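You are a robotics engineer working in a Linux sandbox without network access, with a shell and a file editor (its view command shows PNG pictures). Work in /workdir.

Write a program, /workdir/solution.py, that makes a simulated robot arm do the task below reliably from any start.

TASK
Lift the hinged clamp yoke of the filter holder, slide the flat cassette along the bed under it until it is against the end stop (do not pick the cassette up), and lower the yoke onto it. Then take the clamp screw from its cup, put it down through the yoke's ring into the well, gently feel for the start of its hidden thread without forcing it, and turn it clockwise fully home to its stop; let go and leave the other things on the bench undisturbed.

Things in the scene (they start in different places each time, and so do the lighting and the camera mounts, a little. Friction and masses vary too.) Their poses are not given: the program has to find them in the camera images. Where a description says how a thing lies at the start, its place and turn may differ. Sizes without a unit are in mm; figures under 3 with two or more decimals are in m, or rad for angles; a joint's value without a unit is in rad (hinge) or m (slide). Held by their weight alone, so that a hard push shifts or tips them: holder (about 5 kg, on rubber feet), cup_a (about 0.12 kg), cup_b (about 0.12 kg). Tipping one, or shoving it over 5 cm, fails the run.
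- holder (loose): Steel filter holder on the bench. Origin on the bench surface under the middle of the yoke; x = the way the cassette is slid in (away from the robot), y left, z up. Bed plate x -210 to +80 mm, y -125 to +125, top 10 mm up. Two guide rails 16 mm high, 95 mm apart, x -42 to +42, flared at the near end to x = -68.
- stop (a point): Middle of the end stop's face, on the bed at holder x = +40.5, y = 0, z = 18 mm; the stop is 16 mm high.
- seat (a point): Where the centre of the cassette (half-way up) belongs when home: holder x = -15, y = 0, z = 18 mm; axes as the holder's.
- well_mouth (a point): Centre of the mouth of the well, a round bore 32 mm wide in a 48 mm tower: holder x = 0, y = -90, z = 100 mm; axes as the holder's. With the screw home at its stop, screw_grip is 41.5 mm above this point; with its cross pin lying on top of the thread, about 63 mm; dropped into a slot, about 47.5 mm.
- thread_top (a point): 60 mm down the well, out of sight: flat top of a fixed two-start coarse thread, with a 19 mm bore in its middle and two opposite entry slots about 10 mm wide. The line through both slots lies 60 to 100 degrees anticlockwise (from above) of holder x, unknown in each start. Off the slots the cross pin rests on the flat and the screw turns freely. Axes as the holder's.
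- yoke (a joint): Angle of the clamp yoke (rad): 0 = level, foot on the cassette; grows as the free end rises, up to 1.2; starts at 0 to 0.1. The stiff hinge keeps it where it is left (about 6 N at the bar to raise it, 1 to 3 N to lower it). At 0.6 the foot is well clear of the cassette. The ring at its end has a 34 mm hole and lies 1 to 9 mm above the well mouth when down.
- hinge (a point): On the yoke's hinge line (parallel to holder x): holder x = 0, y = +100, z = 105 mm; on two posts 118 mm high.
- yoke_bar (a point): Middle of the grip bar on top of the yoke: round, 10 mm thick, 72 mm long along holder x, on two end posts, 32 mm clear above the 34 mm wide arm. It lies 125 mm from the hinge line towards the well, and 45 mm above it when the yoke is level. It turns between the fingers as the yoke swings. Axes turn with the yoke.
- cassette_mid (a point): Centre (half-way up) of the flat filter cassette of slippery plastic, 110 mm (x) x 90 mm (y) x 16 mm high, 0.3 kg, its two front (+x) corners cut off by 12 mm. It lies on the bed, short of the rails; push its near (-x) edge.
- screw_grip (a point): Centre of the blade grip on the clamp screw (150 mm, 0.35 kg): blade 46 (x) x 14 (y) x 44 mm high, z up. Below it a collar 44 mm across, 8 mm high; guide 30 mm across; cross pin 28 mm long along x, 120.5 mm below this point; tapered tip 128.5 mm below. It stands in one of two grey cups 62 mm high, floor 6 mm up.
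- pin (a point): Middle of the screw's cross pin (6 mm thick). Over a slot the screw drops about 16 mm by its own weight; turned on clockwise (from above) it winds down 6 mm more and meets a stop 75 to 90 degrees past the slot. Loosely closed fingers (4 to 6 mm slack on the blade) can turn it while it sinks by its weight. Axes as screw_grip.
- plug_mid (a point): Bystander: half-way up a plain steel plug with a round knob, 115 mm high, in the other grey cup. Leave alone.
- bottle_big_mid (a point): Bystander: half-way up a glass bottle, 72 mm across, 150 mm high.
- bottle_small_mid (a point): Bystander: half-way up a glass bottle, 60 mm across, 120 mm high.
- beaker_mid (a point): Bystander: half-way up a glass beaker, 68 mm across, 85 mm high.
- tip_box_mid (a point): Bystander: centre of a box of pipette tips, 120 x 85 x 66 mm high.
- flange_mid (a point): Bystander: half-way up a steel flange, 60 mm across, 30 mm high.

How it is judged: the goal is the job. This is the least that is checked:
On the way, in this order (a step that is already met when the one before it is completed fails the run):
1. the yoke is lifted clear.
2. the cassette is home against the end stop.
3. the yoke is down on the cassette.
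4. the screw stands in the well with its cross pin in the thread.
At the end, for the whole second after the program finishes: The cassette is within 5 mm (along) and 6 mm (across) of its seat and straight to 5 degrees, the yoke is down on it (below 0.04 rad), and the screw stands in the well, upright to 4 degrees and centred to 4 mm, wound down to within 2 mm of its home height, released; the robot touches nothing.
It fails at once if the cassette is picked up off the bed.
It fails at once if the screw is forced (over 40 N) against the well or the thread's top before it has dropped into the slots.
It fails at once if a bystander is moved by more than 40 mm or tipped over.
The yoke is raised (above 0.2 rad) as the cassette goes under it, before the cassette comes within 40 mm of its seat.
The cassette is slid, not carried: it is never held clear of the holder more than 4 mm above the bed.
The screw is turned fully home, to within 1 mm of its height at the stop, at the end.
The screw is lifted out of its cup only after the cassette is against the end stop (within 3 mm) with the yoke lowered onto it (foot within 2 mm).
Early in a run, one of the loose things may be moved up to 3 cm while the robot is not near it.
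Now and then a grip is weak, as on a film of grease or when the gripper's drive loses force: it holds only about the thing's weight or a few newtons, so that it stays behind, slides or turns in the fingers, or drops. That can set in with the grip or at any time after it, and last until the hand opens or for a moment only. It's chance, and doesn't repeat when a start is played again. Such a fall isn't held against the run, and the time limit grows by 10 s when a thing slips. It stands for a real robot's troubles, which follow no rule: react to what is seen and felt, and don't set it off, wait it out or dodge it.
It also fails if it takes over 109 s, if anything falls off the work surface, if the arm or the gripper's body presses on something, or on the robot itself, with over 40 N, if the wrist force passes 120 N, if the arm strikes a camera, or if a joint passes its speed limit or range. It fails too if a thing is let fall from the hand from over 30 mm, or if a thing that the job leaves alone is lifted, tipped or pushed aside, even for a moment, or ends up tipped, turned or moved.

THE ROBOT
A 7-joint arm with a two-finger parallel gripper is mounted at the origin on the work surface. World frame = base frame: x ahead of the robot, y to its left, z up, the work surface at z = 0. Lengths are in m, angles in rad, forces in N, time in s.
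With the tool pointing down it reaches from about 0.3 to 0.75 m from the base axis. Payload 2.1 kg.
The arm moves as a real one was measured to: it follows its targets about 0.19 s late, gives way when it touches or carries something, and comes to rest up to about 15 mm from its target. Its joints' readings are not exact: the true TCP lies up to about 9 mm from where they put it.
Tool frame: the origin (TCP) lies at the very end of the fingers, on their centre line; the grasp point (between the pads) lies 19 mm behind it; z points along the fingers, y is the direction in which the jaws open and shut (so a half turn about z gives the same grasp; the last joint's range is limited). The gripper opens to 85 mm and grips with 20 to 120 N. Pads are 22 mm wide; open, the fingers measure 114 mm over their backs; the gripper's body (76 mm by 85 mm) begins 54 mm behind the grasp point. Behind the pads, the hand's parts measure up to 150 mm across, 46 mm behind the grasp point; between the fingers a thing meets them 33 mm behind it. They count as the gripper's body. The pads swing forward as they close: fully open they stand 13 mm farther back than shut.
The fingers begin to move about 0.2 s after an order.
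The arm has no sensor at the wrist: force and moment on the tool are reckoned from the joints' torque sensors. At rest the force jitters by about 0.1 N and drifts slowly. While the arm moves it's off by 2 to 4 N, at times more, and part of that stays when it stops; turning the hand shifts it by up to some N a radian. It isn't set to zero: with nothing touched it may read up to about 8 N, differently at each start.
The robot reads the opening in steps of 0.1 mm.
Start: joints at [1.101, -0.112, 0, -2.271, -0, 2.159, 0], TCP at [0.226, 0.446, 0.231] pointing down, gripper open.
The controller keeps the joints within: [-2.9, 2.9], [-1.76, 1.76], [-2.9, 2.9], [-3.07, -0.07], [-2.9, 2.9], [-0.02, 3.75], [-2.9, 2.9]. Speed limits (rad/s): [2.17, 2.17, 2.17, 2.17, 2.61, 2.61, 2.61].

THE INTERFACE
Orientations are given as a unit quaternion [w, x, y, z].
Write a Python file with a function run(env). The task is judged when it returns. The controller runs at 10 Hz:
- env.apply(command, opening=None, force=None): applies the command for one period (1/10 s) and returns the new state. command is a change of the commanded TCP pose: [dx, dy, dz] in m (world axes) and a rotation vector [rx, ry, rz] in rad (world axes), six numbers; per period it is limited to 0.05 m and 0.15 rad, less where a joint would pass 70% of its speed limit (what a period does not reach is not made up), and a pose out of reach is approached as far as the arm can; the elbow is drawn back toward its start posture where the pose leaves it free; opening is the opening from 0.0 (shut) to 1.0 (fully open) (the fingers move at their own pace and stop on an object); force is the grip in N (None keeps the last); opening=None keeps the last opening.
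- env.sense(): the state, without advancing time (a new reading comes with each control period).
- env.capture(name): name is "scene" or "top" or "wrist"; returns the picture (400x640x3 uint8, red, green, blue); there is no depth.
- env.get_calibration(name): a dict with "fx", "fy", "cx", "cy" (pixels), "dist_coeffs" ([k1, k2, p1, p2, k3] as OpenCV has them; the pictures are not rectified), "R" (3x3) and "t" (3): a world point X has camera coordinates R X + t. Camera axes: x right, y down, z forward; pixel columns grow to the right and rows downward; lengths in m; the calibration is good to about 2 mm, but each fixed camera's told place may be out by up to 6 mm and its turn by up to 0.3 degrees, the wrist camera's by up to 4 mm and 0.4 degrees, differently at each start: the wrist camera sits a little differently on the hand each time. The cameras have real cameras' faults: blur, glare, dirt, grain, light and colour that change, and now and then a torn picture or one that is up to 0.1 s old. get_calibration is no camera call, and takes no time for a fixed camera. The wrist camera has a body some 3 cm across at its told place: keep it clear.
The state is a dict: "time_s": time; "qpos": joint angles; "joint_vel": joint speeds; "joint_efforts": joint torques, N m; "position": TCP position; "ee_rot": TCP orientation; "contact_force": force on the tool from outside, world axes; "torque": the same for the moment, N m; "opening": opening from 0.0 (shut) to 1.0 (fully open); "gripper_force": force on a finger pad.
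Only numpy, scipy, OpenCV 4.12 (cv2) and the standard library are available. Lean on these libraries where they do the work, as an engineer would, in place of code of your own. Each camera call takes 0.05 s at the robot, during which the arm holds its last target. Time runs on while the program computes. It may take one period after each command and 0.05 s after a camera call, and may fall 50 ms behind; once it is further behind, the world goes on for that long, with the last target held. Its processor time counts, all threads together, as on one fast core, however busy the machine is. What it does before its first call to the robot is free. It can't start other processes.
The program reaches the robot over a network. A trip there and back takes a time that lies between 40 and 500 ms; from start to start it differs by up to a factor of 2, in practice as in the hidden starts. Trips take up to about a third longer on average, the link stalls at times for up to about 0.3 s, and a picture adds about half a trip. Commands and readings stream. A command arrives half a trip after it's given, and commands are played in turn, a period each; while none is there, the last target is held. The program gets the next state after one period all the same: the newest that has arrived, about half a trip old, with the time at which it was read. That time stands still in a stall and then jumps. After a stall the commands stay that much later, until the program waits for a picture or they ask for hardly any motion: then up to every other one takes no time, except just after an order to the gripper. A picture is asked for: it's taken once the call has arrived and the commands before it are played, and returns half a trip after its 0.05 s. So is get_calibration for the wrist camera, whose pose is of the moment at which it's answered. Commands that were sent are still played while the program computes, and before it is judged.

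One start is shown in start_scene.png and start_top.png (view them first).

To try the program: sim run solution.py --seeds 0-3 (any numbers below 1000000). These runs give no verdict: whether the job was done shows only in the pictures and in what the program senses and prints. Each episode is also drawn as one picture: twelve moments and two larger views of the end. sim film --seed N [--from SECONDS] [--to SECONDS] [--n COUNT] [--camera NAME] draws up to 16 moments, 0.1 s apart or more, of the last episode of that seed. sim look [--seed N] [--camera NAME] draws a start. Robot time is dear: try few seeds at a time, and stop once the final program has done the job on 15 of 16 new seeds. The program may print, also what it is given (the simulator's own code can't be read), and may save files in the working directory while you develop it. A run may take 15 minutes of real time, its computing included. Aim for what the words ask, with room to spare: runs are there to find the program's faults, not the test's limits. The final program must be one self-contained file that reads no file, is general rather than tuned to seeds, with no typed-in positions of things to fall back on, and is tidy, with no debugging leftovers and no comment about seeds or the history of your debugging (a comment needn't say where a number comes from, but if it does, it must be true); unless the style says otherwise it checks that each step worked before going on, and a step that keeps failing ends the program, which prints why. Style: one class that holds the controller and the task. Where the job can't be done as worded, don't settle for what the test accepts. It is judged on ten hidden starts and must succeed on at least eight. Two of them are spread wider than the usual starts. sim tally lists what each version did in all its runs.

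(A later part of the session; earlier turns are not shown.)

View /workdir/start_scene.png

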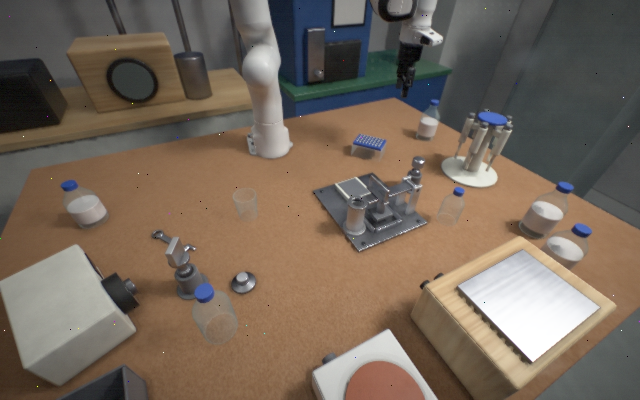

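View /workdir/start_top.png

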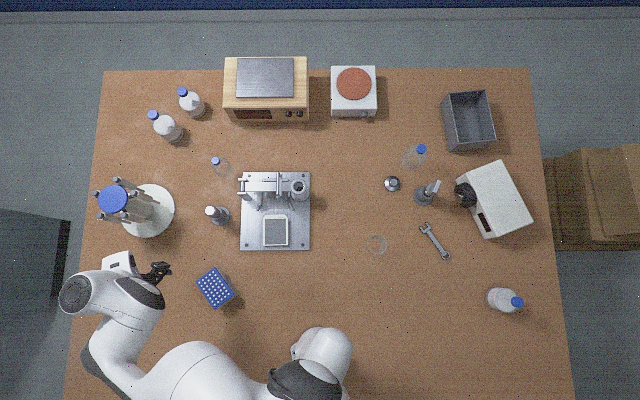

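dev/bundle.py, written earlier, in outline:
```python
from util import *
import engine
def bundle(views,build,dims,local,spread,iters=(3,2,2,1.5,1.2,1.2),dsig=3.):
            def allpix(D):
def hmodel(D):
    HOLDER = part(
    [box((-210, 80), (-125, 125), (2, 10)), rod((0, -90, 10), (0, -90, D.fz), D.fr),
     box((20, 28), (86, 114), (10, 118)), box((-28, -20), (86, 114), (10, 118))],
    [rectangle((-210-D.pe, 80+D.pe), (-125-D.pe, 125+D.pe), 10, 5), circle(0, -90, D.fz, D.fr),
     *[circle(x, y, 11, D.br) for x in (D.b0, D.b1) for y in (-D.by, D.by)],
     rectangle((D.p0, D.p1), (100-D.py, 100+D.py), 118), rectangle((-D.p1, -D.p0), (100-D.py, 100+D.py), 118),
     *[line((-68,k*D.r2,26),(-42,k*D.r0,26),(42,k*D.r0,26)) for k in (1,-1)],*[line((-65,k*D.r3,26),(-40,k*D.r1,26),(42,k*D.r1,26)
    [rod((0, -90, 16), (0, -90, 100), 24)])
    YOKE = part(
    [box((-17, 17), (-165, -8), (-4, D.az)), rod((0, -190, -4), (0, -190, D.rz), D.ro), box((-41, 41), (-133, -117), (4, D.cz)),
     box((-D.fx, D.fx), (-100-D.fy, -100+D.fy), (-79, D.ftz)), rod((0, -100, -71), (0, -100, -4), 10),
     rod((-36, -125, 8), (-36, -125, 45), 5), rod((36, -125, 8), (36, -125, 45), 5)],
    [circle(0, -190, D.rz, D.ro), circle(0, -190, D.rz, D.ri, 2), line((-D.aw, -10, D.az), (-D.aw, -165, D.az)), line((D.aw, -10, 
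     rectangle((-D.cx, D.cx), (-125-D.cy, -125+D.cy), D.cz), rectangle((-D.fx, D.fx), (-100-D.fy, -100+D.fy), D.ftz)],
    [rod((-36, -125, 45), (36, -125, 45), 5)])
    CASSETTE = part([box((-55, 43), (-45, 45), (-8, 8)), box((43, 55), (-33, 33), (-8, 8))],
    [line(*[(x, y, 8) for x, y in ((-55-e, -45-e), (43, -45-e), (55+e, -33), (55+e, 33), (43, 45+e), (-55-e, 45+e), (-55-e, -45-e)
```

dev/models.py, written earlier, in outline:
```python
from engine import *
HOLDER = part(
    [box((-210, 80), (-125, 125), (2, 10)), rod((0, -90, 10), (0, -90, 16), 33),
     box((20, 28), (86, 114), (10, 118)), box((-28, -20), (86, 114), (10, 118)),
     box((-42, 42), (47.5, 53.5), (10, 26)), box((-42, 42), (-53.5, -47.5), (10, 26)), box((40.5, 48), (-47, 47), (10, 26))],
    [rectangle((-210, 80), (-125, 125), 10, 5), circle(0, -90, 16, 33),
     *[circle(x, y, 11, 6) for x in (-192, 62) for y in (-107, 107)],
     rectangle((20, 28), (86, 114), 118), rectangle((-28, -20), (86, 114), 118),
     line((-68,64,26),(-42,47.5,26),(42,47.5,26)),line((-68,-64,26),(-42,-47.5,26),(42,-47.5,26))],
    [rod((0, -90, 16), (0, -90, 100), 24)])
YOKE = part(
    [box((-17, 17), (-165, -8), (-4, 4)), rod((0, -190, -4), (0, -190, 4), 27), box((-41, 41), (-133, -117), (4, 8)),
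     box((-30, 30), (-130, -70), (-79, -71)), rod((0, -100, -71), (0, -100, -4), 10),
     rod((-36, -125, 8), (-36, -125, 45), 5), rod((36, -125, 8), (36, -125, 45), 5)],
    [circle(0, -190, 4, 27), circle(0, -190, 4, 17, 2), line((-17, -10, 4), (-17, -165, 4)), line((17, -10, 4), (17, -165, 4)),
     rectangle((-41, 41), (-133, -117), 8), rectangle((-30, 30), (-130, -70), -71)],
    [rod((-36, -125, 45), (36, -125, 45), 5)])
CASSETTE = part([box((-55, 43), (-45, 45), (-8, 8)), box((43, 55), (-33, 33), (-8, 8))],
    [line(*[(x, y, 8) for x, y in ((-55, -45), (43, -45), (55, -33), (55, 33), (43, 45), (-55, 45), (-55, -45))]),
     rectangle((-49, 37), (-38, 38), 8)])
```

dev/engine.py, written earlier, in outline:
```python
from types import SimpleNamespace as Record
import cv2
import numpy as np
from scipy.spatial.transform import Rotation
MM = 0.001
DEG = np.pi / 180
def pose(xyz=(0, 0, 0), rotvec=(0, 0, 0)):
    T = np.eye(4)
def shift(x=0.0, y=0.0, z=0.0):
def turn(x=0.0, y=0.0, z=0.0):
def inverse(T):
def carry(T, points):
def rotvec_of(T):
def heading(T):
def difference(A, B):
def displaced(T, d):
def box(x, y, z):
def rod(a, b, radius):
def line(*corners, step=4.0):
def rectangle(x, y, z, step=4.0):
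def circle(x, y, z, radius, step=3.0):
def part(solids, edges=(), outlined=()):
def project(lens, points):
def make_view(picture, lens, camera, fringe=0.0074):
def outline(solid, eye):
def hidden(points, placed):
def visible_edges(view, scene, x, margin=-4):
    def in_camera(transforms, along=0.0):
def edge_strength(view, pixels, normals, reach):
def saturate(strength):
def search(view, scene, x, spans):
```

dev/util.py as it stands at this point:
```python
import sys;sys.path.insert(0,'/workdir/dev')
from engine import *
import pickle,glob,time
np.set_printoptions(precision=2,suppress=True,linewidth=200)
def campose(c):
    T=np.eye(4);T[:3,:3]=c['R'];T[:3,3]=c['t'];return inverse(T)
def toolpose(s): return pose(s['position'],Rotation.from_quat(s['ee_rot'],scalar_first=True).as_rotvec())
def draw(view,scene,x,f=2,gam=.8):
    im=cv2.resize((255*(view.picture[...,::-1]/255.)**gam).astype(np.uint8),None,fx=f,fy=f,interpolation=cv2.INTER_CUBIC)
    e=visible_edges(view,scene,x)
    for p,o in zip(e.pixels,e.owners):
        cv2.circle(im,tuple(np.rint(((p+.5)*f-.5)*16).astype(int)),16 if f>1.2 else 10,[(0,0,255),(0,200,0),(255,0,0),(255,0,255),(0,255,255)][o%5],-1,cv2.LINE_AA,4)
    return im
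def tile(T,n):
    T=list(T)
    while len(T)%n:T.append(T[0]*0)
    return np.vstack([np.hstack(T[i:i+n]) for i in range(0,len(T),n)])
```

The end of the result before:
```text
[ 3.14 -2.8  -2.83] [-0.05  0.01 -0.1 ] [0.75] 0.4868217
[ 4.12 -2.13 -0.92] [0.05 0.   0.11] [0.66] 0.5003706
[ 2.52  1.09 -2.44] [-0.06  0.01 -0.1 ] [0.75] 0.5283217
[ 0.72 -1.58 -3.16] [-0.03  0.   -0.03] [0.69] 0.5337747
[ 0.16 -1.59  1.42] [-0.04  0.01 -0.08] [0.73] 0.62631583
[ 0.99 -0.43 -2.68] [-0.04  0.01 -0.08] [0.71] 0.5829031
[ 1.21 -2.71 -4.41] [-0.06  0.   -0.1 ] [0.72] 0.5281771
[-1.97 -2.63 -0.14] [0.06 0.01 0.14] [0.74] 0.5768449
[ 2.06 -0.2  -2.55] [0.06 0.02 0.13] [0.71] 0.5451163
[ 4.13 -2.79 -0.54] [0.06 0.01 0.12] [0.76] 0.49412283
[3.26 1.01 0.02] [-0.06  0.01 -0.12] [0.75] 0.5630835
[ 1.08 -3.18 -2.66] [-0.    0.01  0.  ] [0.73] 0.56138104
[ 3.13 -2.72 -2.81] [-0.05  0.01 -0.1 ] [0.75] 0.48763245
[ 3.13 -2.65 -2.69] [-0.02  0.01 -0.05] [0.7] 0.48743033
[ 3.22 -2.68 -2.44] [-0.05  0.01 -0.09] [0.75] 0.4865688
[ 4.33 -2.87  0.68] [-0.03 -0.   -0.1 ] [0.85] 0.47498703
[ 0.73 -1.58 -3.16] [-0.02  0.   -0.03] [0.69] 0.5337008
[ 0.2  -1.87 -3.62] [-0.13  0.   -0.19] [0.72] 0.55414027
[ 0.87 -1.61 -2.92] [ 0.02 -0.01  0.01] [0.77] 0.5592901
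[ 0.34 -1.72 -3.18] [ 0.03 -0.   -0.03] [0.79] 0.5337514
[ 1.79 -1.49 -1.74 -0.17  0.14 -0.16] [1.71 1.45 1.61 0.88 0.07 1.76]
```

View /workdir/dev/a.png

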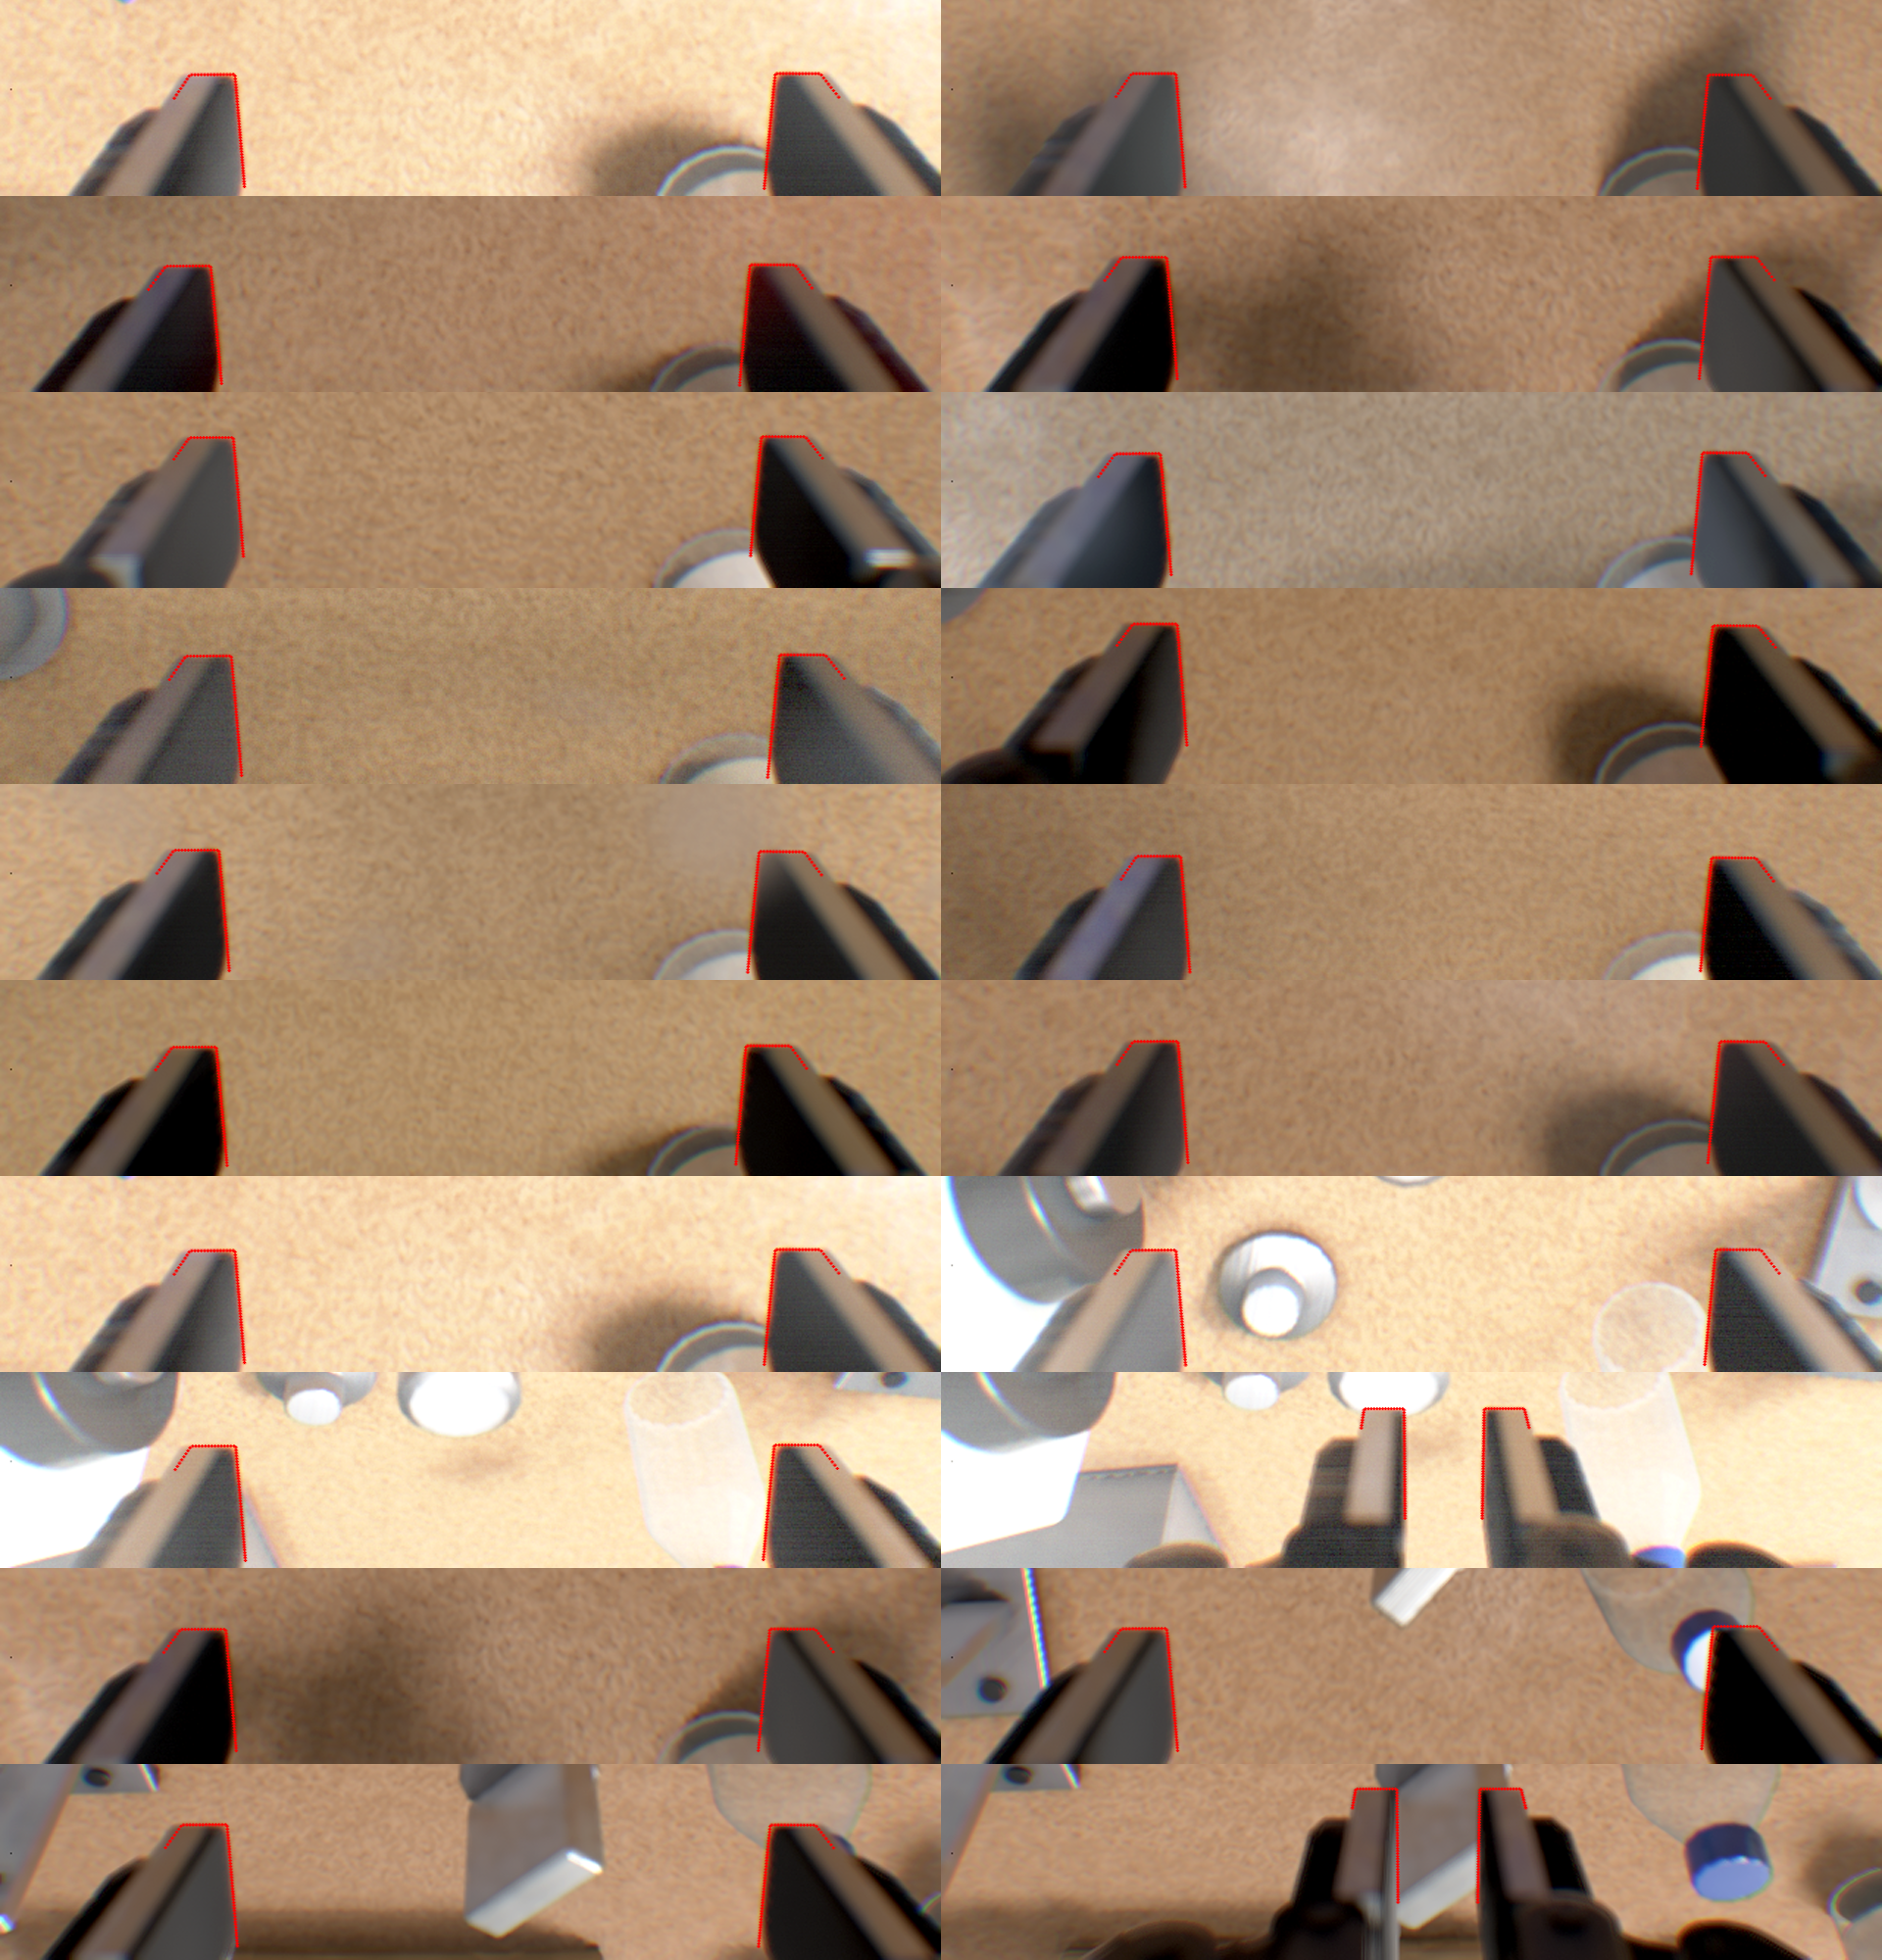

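```bash
cd /workdir; cat > dev/t10.py <<'E'
from bundle import *
from models import hand
def cup(D):
    D=Record(**D)
    return part([rod((0,0,0),(0,0,D.fz),D.fr)],[circle(0,0,D.fz,D.fr),circle(0,0,62,D.ro),circle(0,0,62,D.ri),circle(0,0,D.fz,D.ro)],[rod((0,0,D.fz),(0,0,62),D.ro)])
def screw(D):
    D=Record(**D)
    return part([box((-23,23),(-7,7),(-22,22)),rod((0,0,-30),(0,0,-22),22),rod((0,0,-100),(0,0,D.gz),15)],
      [rectangle((-D.bx,D.bx),(-D.by,D.by),22,2),rectangle((-23,23),(-7,7),-22,3),circle(0,0,-22,D.cr),circle(0,0,-30,D.cr),circle(0,0,D.gz,D.gr),*[line((x,y,-22),(x,y,22)) for x in(-D.sx,D.sx) for y in(-D.sy,D.sy)]],[rod((0,0,D.gz),(0,0,-30),D.nr)])
def plug(D):
    D=Record(**D)
    return part([],[circle(0,0,D.kz,D.kr)],[rod((0,0,D.k0),(0,0,D.kz),D.kr)])
D0=dict(fz=6,fr=35,ro=24,ri=17,gz=-62,gr=15,bx=23,by=7,sx=23,sy=7,cr=22,nr=7,kz=121,kr=20,k0=95)
V=[];L=[];B=[];HDm=hand(85,13)
def build(D,i):
    H,tool,isplug=B[i];C=cup(D);S=plug(D) if isplug else screw(D)
    def scene(x):
        h=H@pose(x[:3],(x[6],x[7],0))
        s=h@pose((0,0,.006),(x[3],x[4],0))@pose((0,0,-.006 if isplug else .1285),(0,0,x[5]))
        return [(C,h),(S,s),(HDm,tool)]
    return scene
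SP=[.01,.01,.004,.015,.015,.2,.01,.01]
for k,f in enumerate(sorted(glob.glob('dev/logs/p1_*'))):
    d=pickle.load(open(f,'rb'));P={p['tag']:p for p in d['pics']}
    for tag in ['s0','s1','s2','s3']:
        p=P[tag];tool=toolpose(p['s']);off=[[3.1,-2.7,-2.8],[.7,-1.6,-3.1]][k]
        cam=tool@pose(-np.array(off)*MM)@inverse(tool)@campose(p['cal'])
        v=make_view(p['im'],p['cal'],cam);B.append((shift(*d['c'][:2]),tool,k==0));sc=build(D0,len(V))
        r=np.arange(-.02,.0201,.001);x=np.zeros(8)
        x,s=max((search(v,sc,np.r_[0,0,0.003,0,0,a,0,0],{0:r,1:r}) for a in np.arange(-90,90,10)*DEG),key=lambda t:t[1])
        x,q=refine([v],sc,x,SP,(4,3,2,1.2));V.append(v);L.append(x);print(x[:3]*1e3,x[3:]/DEG,q,s)
D,L=bundle(V,build,D0,L,SP,(3,3,2,2,1.5,1.5,1.2,1.2))
for x in L:print(x[:3]*1e3,x[3:]/DEG)
cv2.imwrite('dev/a.png',tile([draw(V[i],build(D,i),L[i],2.6)[180:,620:1120] for i in range(len(V))],4))
E
python3 dev/t10.py
```

View /workdir/dev/a.png

```text
[  0.44 -15.88   0.91] [ -0.29  -0.74 -89.99  -1.03   0.72] [0.57 0.68 0.  ] 0.3280792
[  1.32 -12.88  -1.74] [ -0.08  -0.69 -89.99  -0.93   0.83] [0.5  0.66 0.  ] 0.32932886
[7.04 5.13 3.84] [  0.19  -0.02 -60.     0.09  -0.21] [0.4  0.11 0.  ] 0.25898287
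[ -4.95 -13.85   1.22] [ -0.31  -1.12 -70.    -1.18   0.63] [0.58 0.51 0.  ] 0.32069767
[5.3  3.27 3.39] [  0.05  -1.05 -39.34  -0.07  -0.16] [0.67 0.62 0.  ] 0.46781164
[3.33 4.07 2.76] [  0.02  -1.12 -38.55  -0.1   -0.03] [0.62 0.58 0.  ] 0.41246063
[5.6  0.59 7.85] [ 0.78 -0.38 30.52 -0.51 -1.  ] [0.7  0.24 0.  ] 0.35282424
[-1.07 11.57  4.55] [  0.38  -1.03 -37.54   0.01   0.13] [0.7  0.61 0.  ] 0.4307435
fz=5.0(0.6)  fr=36.1(0.2)  ro=24.3(0.1)  ri=17.1(0.2)  gz=-61.7(0.7)  gr=14.0(0.3)  bx=22.2(0.2)  by=6.3(0.1)  sx=22.2(0.3)  sy=7.0(0.2)  cr=22.1(0.2)  nr=7.6(0.6)  kz=120.0(1.1)  kr=19.6(0.2)  k0=95.0(3.0)
[  1.24 -16.51   1.05] [  0.    -0.95 -89.99  -1.62   0.64]
[  1.7  -13.77   0.68] [  0.24  -0.91 -89.99  -1.7    0.55]
[7.19 5.58 3.11] [  0.36  -0.04 -60.     0.11  -0.24]
[ -2.9  -14.23  -0.14] [  0.02  -1.01 -70.    -1.73   0.78]
[7.01 3.37 0.58] [  0.    -1.3  -40.31  -0.09  -0.53]
[5.19 4.32 0.25] [  0.04  -1.29 -39.89  -0.09  -0.54]
[6.01 2.   4.8 ] [ 0.95 -0.12 27.81 -0.52 -1.32]
[ 0.58 11.56  3.91] [  0.49  -0.78 -39.42  -0.11  -0.12]
```

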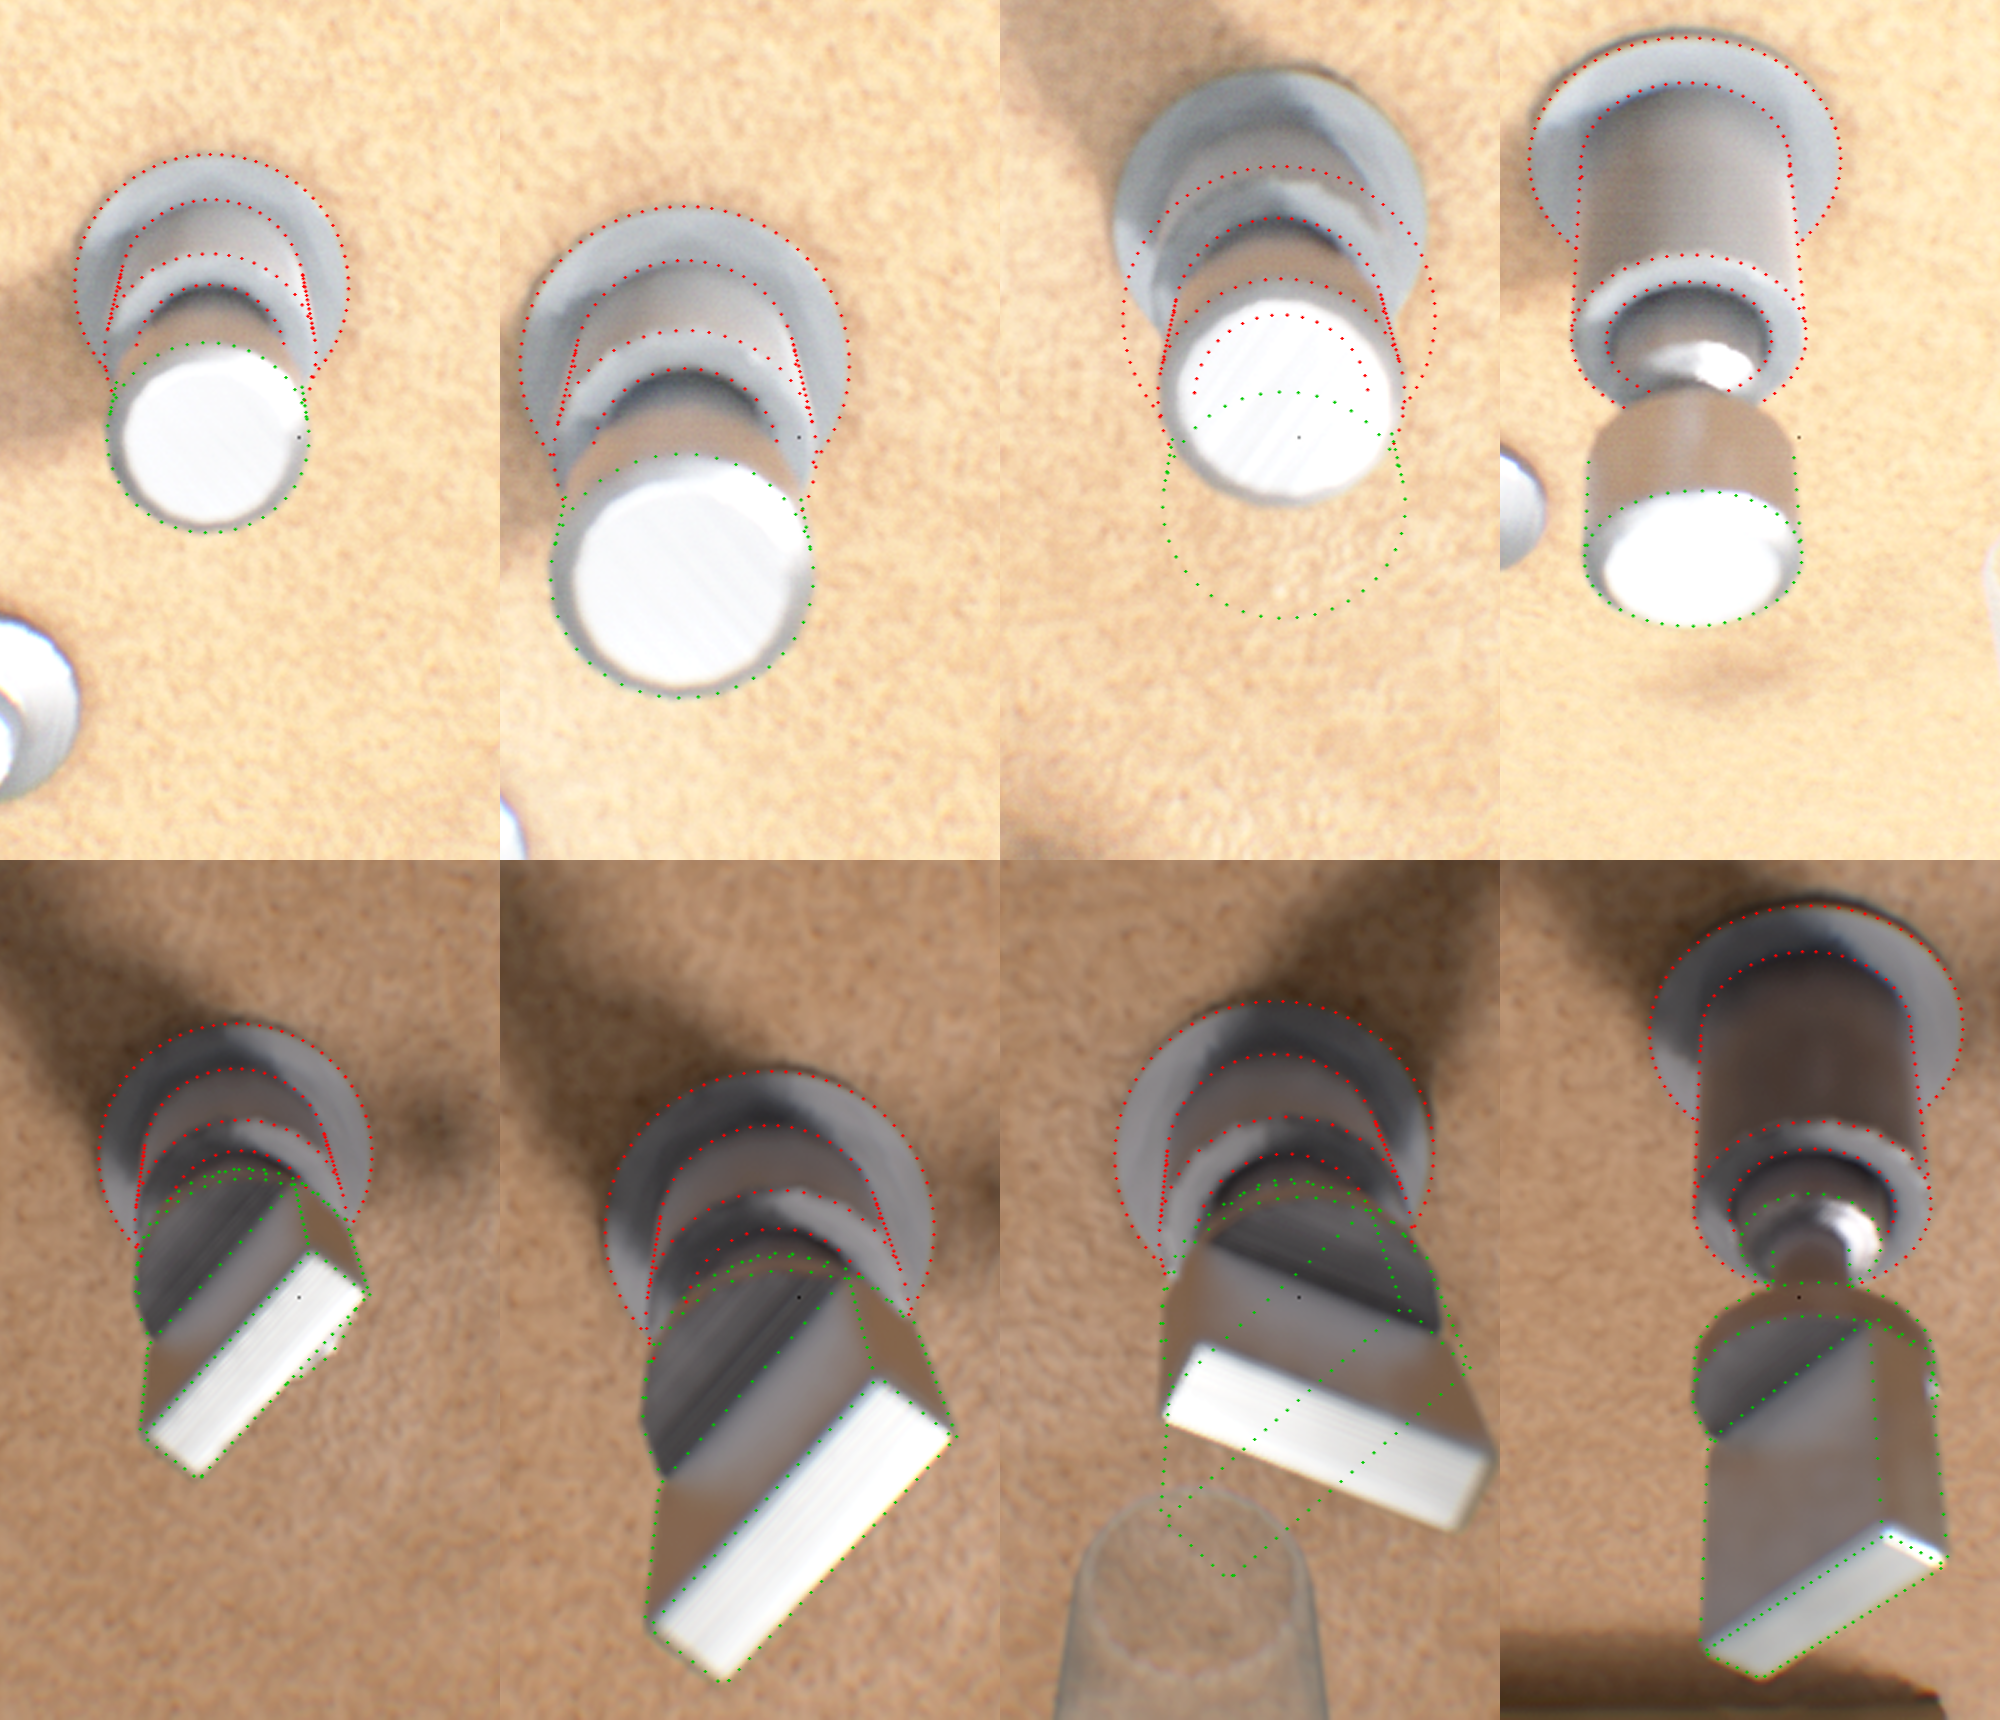

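```bash
cd /workdir; sed '/^def run/,$d' dev/probe1.py > dev/probe2.py; cat >> dev/probe2.py <<'E'
def run(env):
    b=B(env)
    P=[b.pic('start',n) for n in('top','wrist')]
    _,x,y,yaw=find_holder(greyness(P[0]['im']),P[0]['cal'])
    H=lambda a,bb,z:Ro.from_euler('z',yaw).apply([a,bb,z])+[x,y,0]
    b.move(H(-.04,0,.24),down(yaw));b.hold(8)
    def pic(tag):
        im=env.capture('wrist');b.pics.append(dict(tag=tag,cam='wrist',im=im,s=env.sense(),cal=P[1]['cal'],i=len(b.log)))
    pic('a')
    for ax,st in ((1,.003),(0,.003),(2,.003),(3,.008),(4,.008),(5,.008)):
        for k in [1]*6+[-1]*6:
            d=np.zeros(6);d[ax]=k*st*(1.5 if ax>2 else 1.2)
            b.step(b.p+d[:3],Ro.from_rotvec(d[3:])*b.R);b.hold(5);pic('m%d'%ax)
    pickle.dump(dict(log=b.log,pics=b.pics,h=(x,y,yaw)),open('/workdir/dev/logs/p2_%.3f.pkl'%x,'wb'))
E
sim run dev/probe2.py --seeds 3
cat > dev/models.py <<'E'
from engine import *
HOLDER = part(
    [box((-210, 80), (-125, 125), (2, 10)), rod((0, -90, 10), (0, -90, 16), 34),
     box((19, 29), (86, 114), (10, 118)), box((-29, -19), (86, 114), (10, 118))],
    [rectangle((-209.5, 79.5), (-124.5, 124.5), 10, 5), circle(0, -90, 16, 34),
     *[circle(x, y, 11, 6.1) for x in (-190, 65) for y in (-100, 100)],
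     rectangle((19.2, 28.7), (86, 114), 118), rectangle((-28.7, -19.2), (86, 114), 118),
     *[line((-68, k * 61.5, 26), (-42, k * 47.7, 26), (42, k * 47.7, 26), step=6) for k in (1, -1)],
     *[line((-65, k * 66, 26), (-40, k * 53.2, 26), (42, k * 53.2, 26), step=6) for k in (1, -1)]],
    [rod((0, -90, 16), (0, -90, 100), 24)])
YOKE = part(
    [box((-17, 17), (-165, -8), (-4, 4.5)), rod((0, -190, -4), (0, -190, 4.3), 27.3), box((-42, 42), (-134, -116), (4, 9)),
     box((-25, 25), (-130, -70), (-79, -75)), rod((0, -100, -75), (0, -100, -4), 10),
     rod((-36, -125, 9), (-36, -125, 45), 5), rod((36, -125, 9), (36, -125, 45), 5)],
    [circle(0, -190, 4.3, 27.3), circle(0, -190, 4.3, 17, 2), line((-17, -10, 4.5), (-17, -165, 4.5)),
     line((17, -10, 4.5), (17, -165, 4.5)), rectangle((-41.7, 41.7), (-133.7, -116.3), 9)],
    [rod((-36, -125, 45), (36, -125, 45), 5)])
CASSETTE = part(
    [box((-55, 43), (-45, 45), (-8, 8)), box((43, 55), (-33, 33), (-8, 8))],
    [line(*[(x, y, 8) for x, y in ((-55, -45), (43, -45), (55, -33), (55, 33), (43, 45), (-55, 45), (-55, -45))]),
     rectangle((-51, 39), (-37, 37), 8)])
def hand(gap, back):
    g=gap/2; t=-back
    return part([s for k in (1,-1) for s in (box((-12,12),sorted((k*(g-1),k*(g+9))),(t-40,t+1)),box((-15,15),sorted((k*g,k*(g+18))),(t-70,t-9)),box((-22,22),sorted((k*g,k*(g+40))),(t-70,t-32)))])
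E
cat > dev/kin.py <<'E'
from engine import *
DH=[(0,.333,0),(0,0,-np.pi/2),(0,.316,np.pi/2),(.0825,0,np.pi/2),(-.0825,.384,-np.pi/2),(0,0,np.pi/2),(.088,0,np.pi/2)]
def frames(q):
    T=np.eye(4);F=[]
    for (a,d,al),t in zip(DH,q):
        T=T@turn(x=al)@shift(a,0,d)@turn(z=t);F.append(T)
    return F
def jac(q,p):
    return np.array([np.r_[np.cross(F[:3,2],p-F[:3,3]),F[:3,2]] for F in frames(q)]).T
E
cat > dev/t11.py <<'E'
from util import *
from models import *
from kin import *
d=pickle.load(open(glob.glob('dev/logs/p2_*')[0],'rb'))
p=d['pics'][1];tool=toolpose(p['s']);print(np.round(inverse(frames(p['s']['qpos'])[-1])@tool,4).tolist())
mount=pose(-np.array([.7,-1.6,-3.1])*MM)@inverse(tool)@campose(p['cal'])
H=pose((*d['h'][:2],0),(0,0,d['h'][2]));HD=hand(85,13);x=np.r_[.008,0,.003,-.01,-.01,.04,.005,-.133,-.005,-.08];out=[]
for i,p in enumerate(d['pics'][2:]):
    tool=toolpose(p['s']);v=make_view(p['im'],p['cal'],tool@mount)
    def scene(x):
        h=H@pose(x[:3],x[3:6])
        return [(HOLDER,h),(YOKE,h@pose((0,.1,.105),(-x[6],0,0))),(CASSETTE,h@pose((x[7],x[8],.018),(0,0,x[9]))),(HD,tool)]
    r=np.arange(-.01,.0101,.001);x,s=search(v,scene,x,{0:r,1:r})
    x,q=refine([v],scene,x,[.01,.01,.005,.02,.02,.02]+([.02,.005,.005,.05] if i==0 else [1e-5]*4),(4,2,1.2,1.2))
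    h=scene(x)[0][1]
    if i==0:h0=h
    true=h0@inverse(h)@tool;e=difference(true,tool);q=p['s']['qpos'];J=jac(q,tool[:3,3])
    if i==0:q0=q
    idx=[0,1,3,4,5,6];eq=np.linalg.solve(J[:,idx],e)
    out.append((q,e,J,p['i'],p['s']))
    print(p['tag'],tool[:3,3]*1e3,e[:3]*1e3,e[3:]/DEG,'|',np.round((q-q0)*1e3).astype(int),np.round(eq*1e3,1))
pickle.dump((out,d['log']),open('dev/logs/bl.pkl','wb'))
E
python3 dev/t11.py
```

```text
seed 3: ran (71.08 s, 0.31 s of it while the program computed)
  peaks (forces smoothed over 0.04 s; joint_speed as a share of its limit): {'wrist_N': 0.64, 'joint_speed': 0.19}
seed 3 drawn, picture: /workdir/pics/film_15_3.png
1 run
[[1.0, 0.0, 0.0, -0.0], [-0.0, 1.0, -0.0, -0.0], [-0.0, 0.0, 1.0, 0.2804], [0.0, 0.0, 0.0, 1.0]]
a [542.39 -46.68 239.11] [0. 0. 0.] [-0.  0.  0.] | [0 0 0 0 0 0 0] [ 0.  0.  0. -0. -0. -0.]
m1 [542.62 -43.4  239.17] [ 0.   -0.06 -0.09] [0.02 0.03 0.02] | [-51   0  57   0   1   0   0] [-0.3  0.5  0.4  0.5 -0.5 -0.9]
m1 [542.8  -40.03 239.13] [-0.02 -0.21 -0.01] [0.04 0.04 0.05] | [-90   0 102   0   2   0   0] [-0.7  0.5  0.8  0.9 -0.9 -2. ]
m1 [543.   -36.73 239.14] [ 0.35 -2.58 -0.52] [0.54 0.12 0.15] | [-122    0  139    0    2   -1    0] [ -8.7   3.9   4.1  12.   -2.6 -17.8]
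m1 [543.19 -33.32 239.14] [ 0.32 -2.64 -0.62] [0.57 0.14 0.18] | [-144    0  168    0    3   -1    1] [ -9.    4.    3.9  12.4  -2.6 -18.7]
m1 [543.38 -29.61 239.18] [ 0.23 -2.51 -0.69] [0.49 0.15 0.16] | [-160    0  191    0    4   -1    7] [ -8.2   3.8   3.6  10.8  -2.6 -16.7]
m1 [543.51 -26.02 239.14] [ 0.21 -2.52 -0.69] [0.45 0.17 0.14] | [-172    0  209    0    4   -1   14] [ -7.9   3.9   3.7   9.9  -2.8 -15.6]
m1 [543.34 -29.27 239.15] [ 0.27 -2.97 -0.7 ] [0.46 0.15 0.11] | [-190    0  221    0    4   -1   14] [ -8.8   4.    3.8   9.9  -2.6 -15.9]
m1 [543.16 -32.55 239.13] [ 0.29 -3.09 -0.61] [0.5  0.14 0.13] | [-203    0  228    0    4   -1   14] [ -9.3   4.    3.9  10.8  -2.6 -17.4]
m1 [542.96 -35.79 239.17] [ 0.34 -3.12 -0.56] [0.53 0.13 0.14] | [-215    0  234    0    4   -1   14] [ -9.6   4.    4.1  11.4  -2.6 -18.1]
m1 [542.74 -38.99 239.15] [ 0.38 -2.88 -0.5 ] [0.47 0.11 0.1 ] | [-226    0  239    0    4   -1   14] [ -8.7   3.9   4.   10.1  -2.4 -15.8]
m1 [542.49 -42.49 239.15] [-0.02 -0.7  -0.02] [-0.03  0.02 -0.  ] | [-237    0  243    0    4   -1    9] [-1.1  0.4  0.5 -0.5 -0.5 -0.8]
m1 [542.19 -46.03 239.14] [ 0.01 -0.28  0.09] [-0.06  0.   -0.  ] | [-246    0  246    0    4   -1    3] [-0.1 -0.   0.2 -1.3 -0.2  0.6]
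m0 [545.91 -46.22 239.09] [ 0.03 -0.16  0.12] [-0.06  0.02  0.01] | [-251   10  252   12    4   -2    3] [ 0.1  0.2  0.6 -1.2 -0.7  0.6]
m0 [549.46 -46.29 239.1 ] [ 0.09 -0.04  0.12] [-0.07  0.01 -0.  ] | [-255   21  256   25    4   -5    3] [ 0.5  0.2  0.7 -1.6 -0.5  1.3]
m0 [553.05 -46.33 239.16] [ 0.03 -0.04  0.23] [-0.06  0.    0.  ] | [-258   31  260   38    4   -7    3] [ 0.3 -0.1  0.5 -1.2 -0.6  0.9]
m0 [556.6  -46.37 239.12] [0.16 0.05 0.41] [-0.06  0.03  0.02] | [-261   41  263   51    4  -10    3] [ 0.5  0.3  1.6 -1.2 -1.7  0.9]
m0 [560.18 -46.4  239.14] [0.07 0.01 0.44] [-0.02  0.01  0.04] | [-263   52  265   64    4  -13    3] [ 0.2 -0.1  1.1 -0.5 -1.4 -0.2]
m0 [563.72 -46.48 239.13] [-0.01  0.17  0.57] [-0.03 -0.02  0.05] | [-264   62  267   77    4  -15    3] [ 0.5 -1.   0.2 -0.6 -0.7 -0. ]
m0 [563.28 -46.69 239.07] [0.03 0.09 0.5 ] [-0.02 -0.    0.05] | [-265   62  268   77    4  -17    3] [ 0.3 -0.5  0.7 -0.4 -1.1 -0.3]
m0 [562.75 -46.9  238.87] [0.08 0.14 0.54] [-0.04  0.    0.05] | [-267   62  269   77    4  -19    3] [ 0.5 -0.4  1.  -0.8 -1.3  0.1]
m0 [561.88 -47.05 238.11] [0.12 0.06 0.54] [-0.04  0.01  0.03] | [-268   62  269   76    4  -20    3] [ 0.5 -0.1  1.3 -0.9 -1.5  0.4]
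m0 [558.94 -47.15 237.27] [0.16 0.08 0.49] [-0.05  0.02  0.03] | [-269   56  270   67    4  -20    3] [ 0.5  0.1  1.5 -0.9 -1.6  0.4]
m0 [554.89 -47.03 237.47] [0.16 0.04 0.41] [-0.07  0.    0.01] | [-270   46  270   55    4  -20    3] [ 0.6  0.   1.1 -1.4 -1.1  1.1]
m0 [550.85 -46.95 237.55] [ 0.1  -0.04  0.45] [-0.06 -0.01  0.03] | [-271   35  270   42    4  -20    3] [ 0.4 -0.4  0.6 -1.2 -0.7  0.4]
m2 [551.36 -46.94 240.73] [0.02 0.01 0.31] [-0.06 -0.    0.01] | [-271   30  271   42    4  -20    3] [ 0.5 -0.3  0.4 -1.3 -0.6  0.9]
m2 [550.27 -46.9  243.74] [0.03 0.16 0.24] [-0.08 -0.    0.01] | [-271   23  271   42    4  -26    3] [ 0.9 -0.3  0.3 -1.6 -0.4  1.5]
m2 [549.14 -46.8  246.72] [-0.    0.2   0.13] [-0.08 -0.    0.  ] | [-272   17  272   42    4  -32    3] [ 0.9 -0.2  0.  -1.6 -0.2  1.7]
m2 [547.98 -46.69 249.69] [-0.07  0.27  0.2 ] [-0.07  0.    0.02] | [-272   10  272   42    4  -38    3] [ 1.  -0.5 -0.  -1.4 -0.4  1.4]
m2 [547.17 -46.58 252.82] [-0.13  0.21  0.23] [-0.04  0.    0.04] | [-272    5  272   44    4  -45    3] [ 0.7 -0.6 -0.2 -0.8 -0.5  0.4]
m2 [547.15 -46.6  256.38] [-0.24  0.35  0.32] [-0.04 -0.01  0.04] | [-272    2  272   49    4  -54    3] [ 0.9 -1.2 -0.7 -0.8 -0.3  0.5]
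m2 [547.14 -46.6  256.35] [-0.26  0.37  0.35] [-0.04 -0.01  0.04] | [-272    2  272   49    4  -54    3] [ 1.  -1.4 -0.8 -0.9 -0.3  0.6]
m2 [546.86 -46.61 256.06] [-0.23  0.36  0.28] [-0.04 -0.01  0.05] | [-272    2  273   49    4  -54    3] [ 0.9 -1.2 -0.7 -0.7 -0.2  0.4]
m2 [544.82 -46.44 253.04] [-0.23  0.24  0.23] [-0.04 -0.01  0.04] | [-272    3  273   44    4  -54    3] [ 0.7 -1.1 -0.8 -0.9 -0.1  0.4]
m2 [543.27 -46.32 249.75] [-0.1   0.2   0.17] [-0.07  0.01  0.02] | [-273    6  273   41    4  -54    3] [ 0.8 -0.4 -0.1 -1.3 -0.5  1.1]
m2 [541.77 -46.21 246.51] [-0.05  0.22  0.19] [-0.09  0.    0.01] | [-273   10  273   38    4  -54    3] [ 1.1 -0.4 -0.1 -1.9 -0.3  1.8]
m2 [540.33 -46.1  243.29] [-0.07  0.17  0.26] [-0.11  0.01  0.  ] | [-273   13  273   35    4  -54    3] [ 1.1 -0.5  0.1 -2.1 -0.6  2.1]
m3 [540.22 -46.95 243.25] [-0.04  0.15  0.3 ] [-0.08 -0.01  0.02] | [-278   13  273   35   13  -54   -8] [ 0.8 -0.7 -0.1 -1.5 -0.2  1.3]
m3 [540.26 -46.7  243.27] [0.02 0.12 0.34] [-0.05  0.    0.03] | [-282   13  273   35   27  -54  -20] [ 0.6 -0.3  0.5 -1.  -0.8  0.5]
m3 [540.27 -46.46 243.08] [ 0.15 -0.03  0.35] [-0.01  0.01  0.04] | [-287   14  273   35   40  -54  -32] [ 0.   0.2  1.3 -0.2 -1.2 -0.5]
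m3 [540.29 -46.37 242.9 ] [ 0.22 -0.2   0.36] [0.07 0.01 0.06] | [-292   14  273   35   54  -54  -44] [-0.8  0.6  1.8  1.4 -1.6 -2.6]
m3 [540.36 -46.21 242.7 ] [ 0.29 -0.29  0.41] [0.11 0.02 0.08] | [-296   15  273   35   68  -54  -56] [-1.3  1.   2.4  2.  -2.1 -3.6]
m3 [540.44 -46.13 242.48] [ 0.39 -0.26  0.39] [0.11 0.02 0.09] | [-301   15  273   35   82  -54  -68] [-1.2  1.3  2.8  2.  -2.2 -3.7]
m3 [540.44 -45.83 242.46] [ 0.38 -0.24  0.44] [0.12 0.01 0.1 ] | [-301   15  273   35   82  -54  -68] [-1.3  1.2  2.8  2.3 -2.2 -4. ]
m3 [540.6  -43.96 242.45] [ 0.35 -0.22  0.48] [0.11 0.03 0.1 ] | [-301   15  277   35   82  -54  -68] [-1.1  1.2  3.   2.  -2.6 -3.7]
m3 [540.69 -42.59 242.42] [0.29 0.03 0.5 ] [0.04 0.02 0.08] | [-301   15  280   35   80  -54  -68] [-0.2  0.7  2.3  0.7 -2.2 -1.9]
m3 [540.53 -43.23 242.33] [ 0.27 -0.03  0.38] [0.04 0.03 0.08] | [-301   15  283   35   68  -54  -65] [-0.3  0.9  2.2  0.6 -2.  -1.9]
m3 [540.4 -43.7 242.2] [0.14 0.06 0.5 ] [-0.    0.02  0.07] | [-301   15  287   35   54  -54  -53] [ 0.2  0.1  1.6 -0.1 -1.7 -1. ]
m3 [540.3  -44.2  242.15] [0.05 0.12 0.46] [-0.04  0.    0.05] | [-301   15  291   35   40  -54  -42] [ 0.5 -0.3  0.9 -0.8 -1.2  0. ]
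m4 [540.29 -44.16 241.9 ] [0.11 0.04 0.39] [-0.05  0.03  0.04] | [-300   16  291   35   39  -54  -41] [ 0.4  0.2  1.4 -1.  -1.6  0.3]
m4 [539.96 -43.93 240.05] [0.06 0.07 0.46] [-0.06  0.01  0.05] | [-299   19  291   35   38  -54  -40] [ 0.6 -0.2  1.  -1.3 -1.3  0.3]
m4 [541.77 -43.94 239.04] [0.03 0.22 0.52] [-0.08  0.01  0.05] | [-299   26  291   41   37  -54  -39] [ 1.  -0.4  1.  -1.6 -1.5  0.9]
m4 [542.43 -43.85 238.88] [0.05 0.28 0.59] [-0.09  0.01  0.05] | [-298   35  291   53   36  -67  -38] [ 1.2 -0.5  0.9 -1.8 -1.4  1.2]
m4 [542.42 -43.73 238.79] [-0.01  0.32  0.76] [-0.09 -0.01  0.05] | [-298   44  291   67   35  -83  -36] [ 1.2 -1.   0.7 -1.7 -1.5  1.2]
m4 [542.41 -43.66 238.74] [0.01 0.45 0.84] [-0.1  -0.01  0.06] | [-297   53  291   81   34 -100  -35] [ 1.5 -1.1  0.8 -1.9 -1.5  1.4]
m4 [542.47 -43.66 238.85] [-0.01  0.44  0.74] [-0.09  0.    0.06] | [-297   53  291   81   34 -100  -35] [ 1.5 -0.9  0.8 -1.8 -1.6  1.3]
m4 [542.46 -43.63 238.83] [-0.01  0.42  0.76] [-0.09 -0.    0.06] | [-297   53  291   81   34 -100  -35] [ 1.5 -1.   0.8 -1.8 -1.6  1.3]
m4 [542.46 -43.63 238.83] [-0.01  0.43  0.77] [-0.1  -0.    0.06] | [-297   53  291   81   34 -100  -35] [ 1.5 -1.   0.8 -1.8 -1.6  1.4]
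m4 [544.89 -43.87 239.02] [0.08 0.43 0.77] [-0.1   0.01  0.06] | [-297   53  291   79   34  -90  -35] [ 1.5 -0.6  1.3 -1.9 -1.9  1.5]
m4 [545.02 -43.91 239.03] [0.01 0.37 0.66] [-0.1  -0.    0.06] | [-297   44  291   66   34  -73  -35] [ 1.4 -0.8  0.7 -1.9 -1.4  1.3]
m4 [545.06 -43.98 239.01] [0.05 0.24 0.54] [-0.08  0.01  0.06] | [-297   36  291   53   34  -56  -35] [ 1.  -0.4  0.9 -1.6 -1.4  0.7]
m5 [545.02 -43.99 238.94] [0.03 0.24 0.59] [-0.07 -0.    0.06] | [-297   36  291   52   34  -56  -35] [ 1.  -0.7  0.7 -1.5 -1.2  0.7]
m5 [545.03 -43.74 238.89] [0.06 0.23 0.61] [-0.09  0.    0.05] | [-297   36  291   52   34  -56  -35] [ 1.1 -0.6  0.9 -1.8 -1.3  1.1]
m5 [545.05 -43.69 238.96] [0.08 0.28 0.54] [-0.09  0.01  0.05] | [-297   36  291   52   34  -56  -45] [ 1.2 -0.3  1.1 -1.9 -1.5  1.2]
m5 [545.08 -43.68 238.94] [0.08 0.01 0.49] [-0.03  0.02  0.05] | [-297   36  291   52   34  -56  -57] [ 0.2 -0.   1.3 -0.6 -1.7 -0.4]
m5 [545.06 -43.68 238.92] [ 0.09 -0.05  0.53] [0.   0.02 0.06] | [-297   36  291   52   34  -56  -69] [-0.1 -0.   1.5 -0.1 -1.8 -1. ]
m5 [545.06 -43.7  238.91] [ 0.19 -0.4   0.35] [0.08 0.02 0.07] | [-297   36  291   52   34  -56  -81] [-1.3  0.7  1.9  1.6 -1.7 -3.2]
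m5 [545.05 -43.68 238.93] [ 0.64 -2.41 -0.19] [0.57 0.1  0.16] | [-297   36  291   52   34  -56  -81] [ -8.3   4.6   5.8  10.9  -3.9 -16.7]
m5 [545.06 -43.69 238.94] [ 0.64 -2.41 -0.21] [0.57 0.1  0.17] | [-297   36  291   52   34  -56  -81] [ -8.3   4.7   5.8  11.   -4.  -16.9]
m5 [545.06 -43.68 238.93] [ 0.08 -0.18  0.47] [0.03 0.01 0.08] | [-297   36  291   52   34  -56  -73] [-0.5 -0.   1.3  0.5 -1.6 -2.2]
m5 [545.05 -43.63 238.91] [0.1  0.05 0.56] [-0.05  0.02  0.06] | [-297   36  291   52   34  -56  -61] [ 0.5 -0.1  1.4 -1.  -1.7 -0.1]
m5 [545.04 -43.68 238.93] [0.04 0.25 0.57] [-0.08  0.    0.06] | [-297   36  291   52   34  -56  -49] [ 1.1 -0.6  0.8 -1.7 -1.2  0.8]
m5 [545.05 -43.65 238.91] [0.04 0.32 0.65] [-0.1   0.01  0.06] | [-297   36  291   52   34  -56  -37] [ 1.3 -0.6  0.9 -2.1 -1.5  1.3]
```

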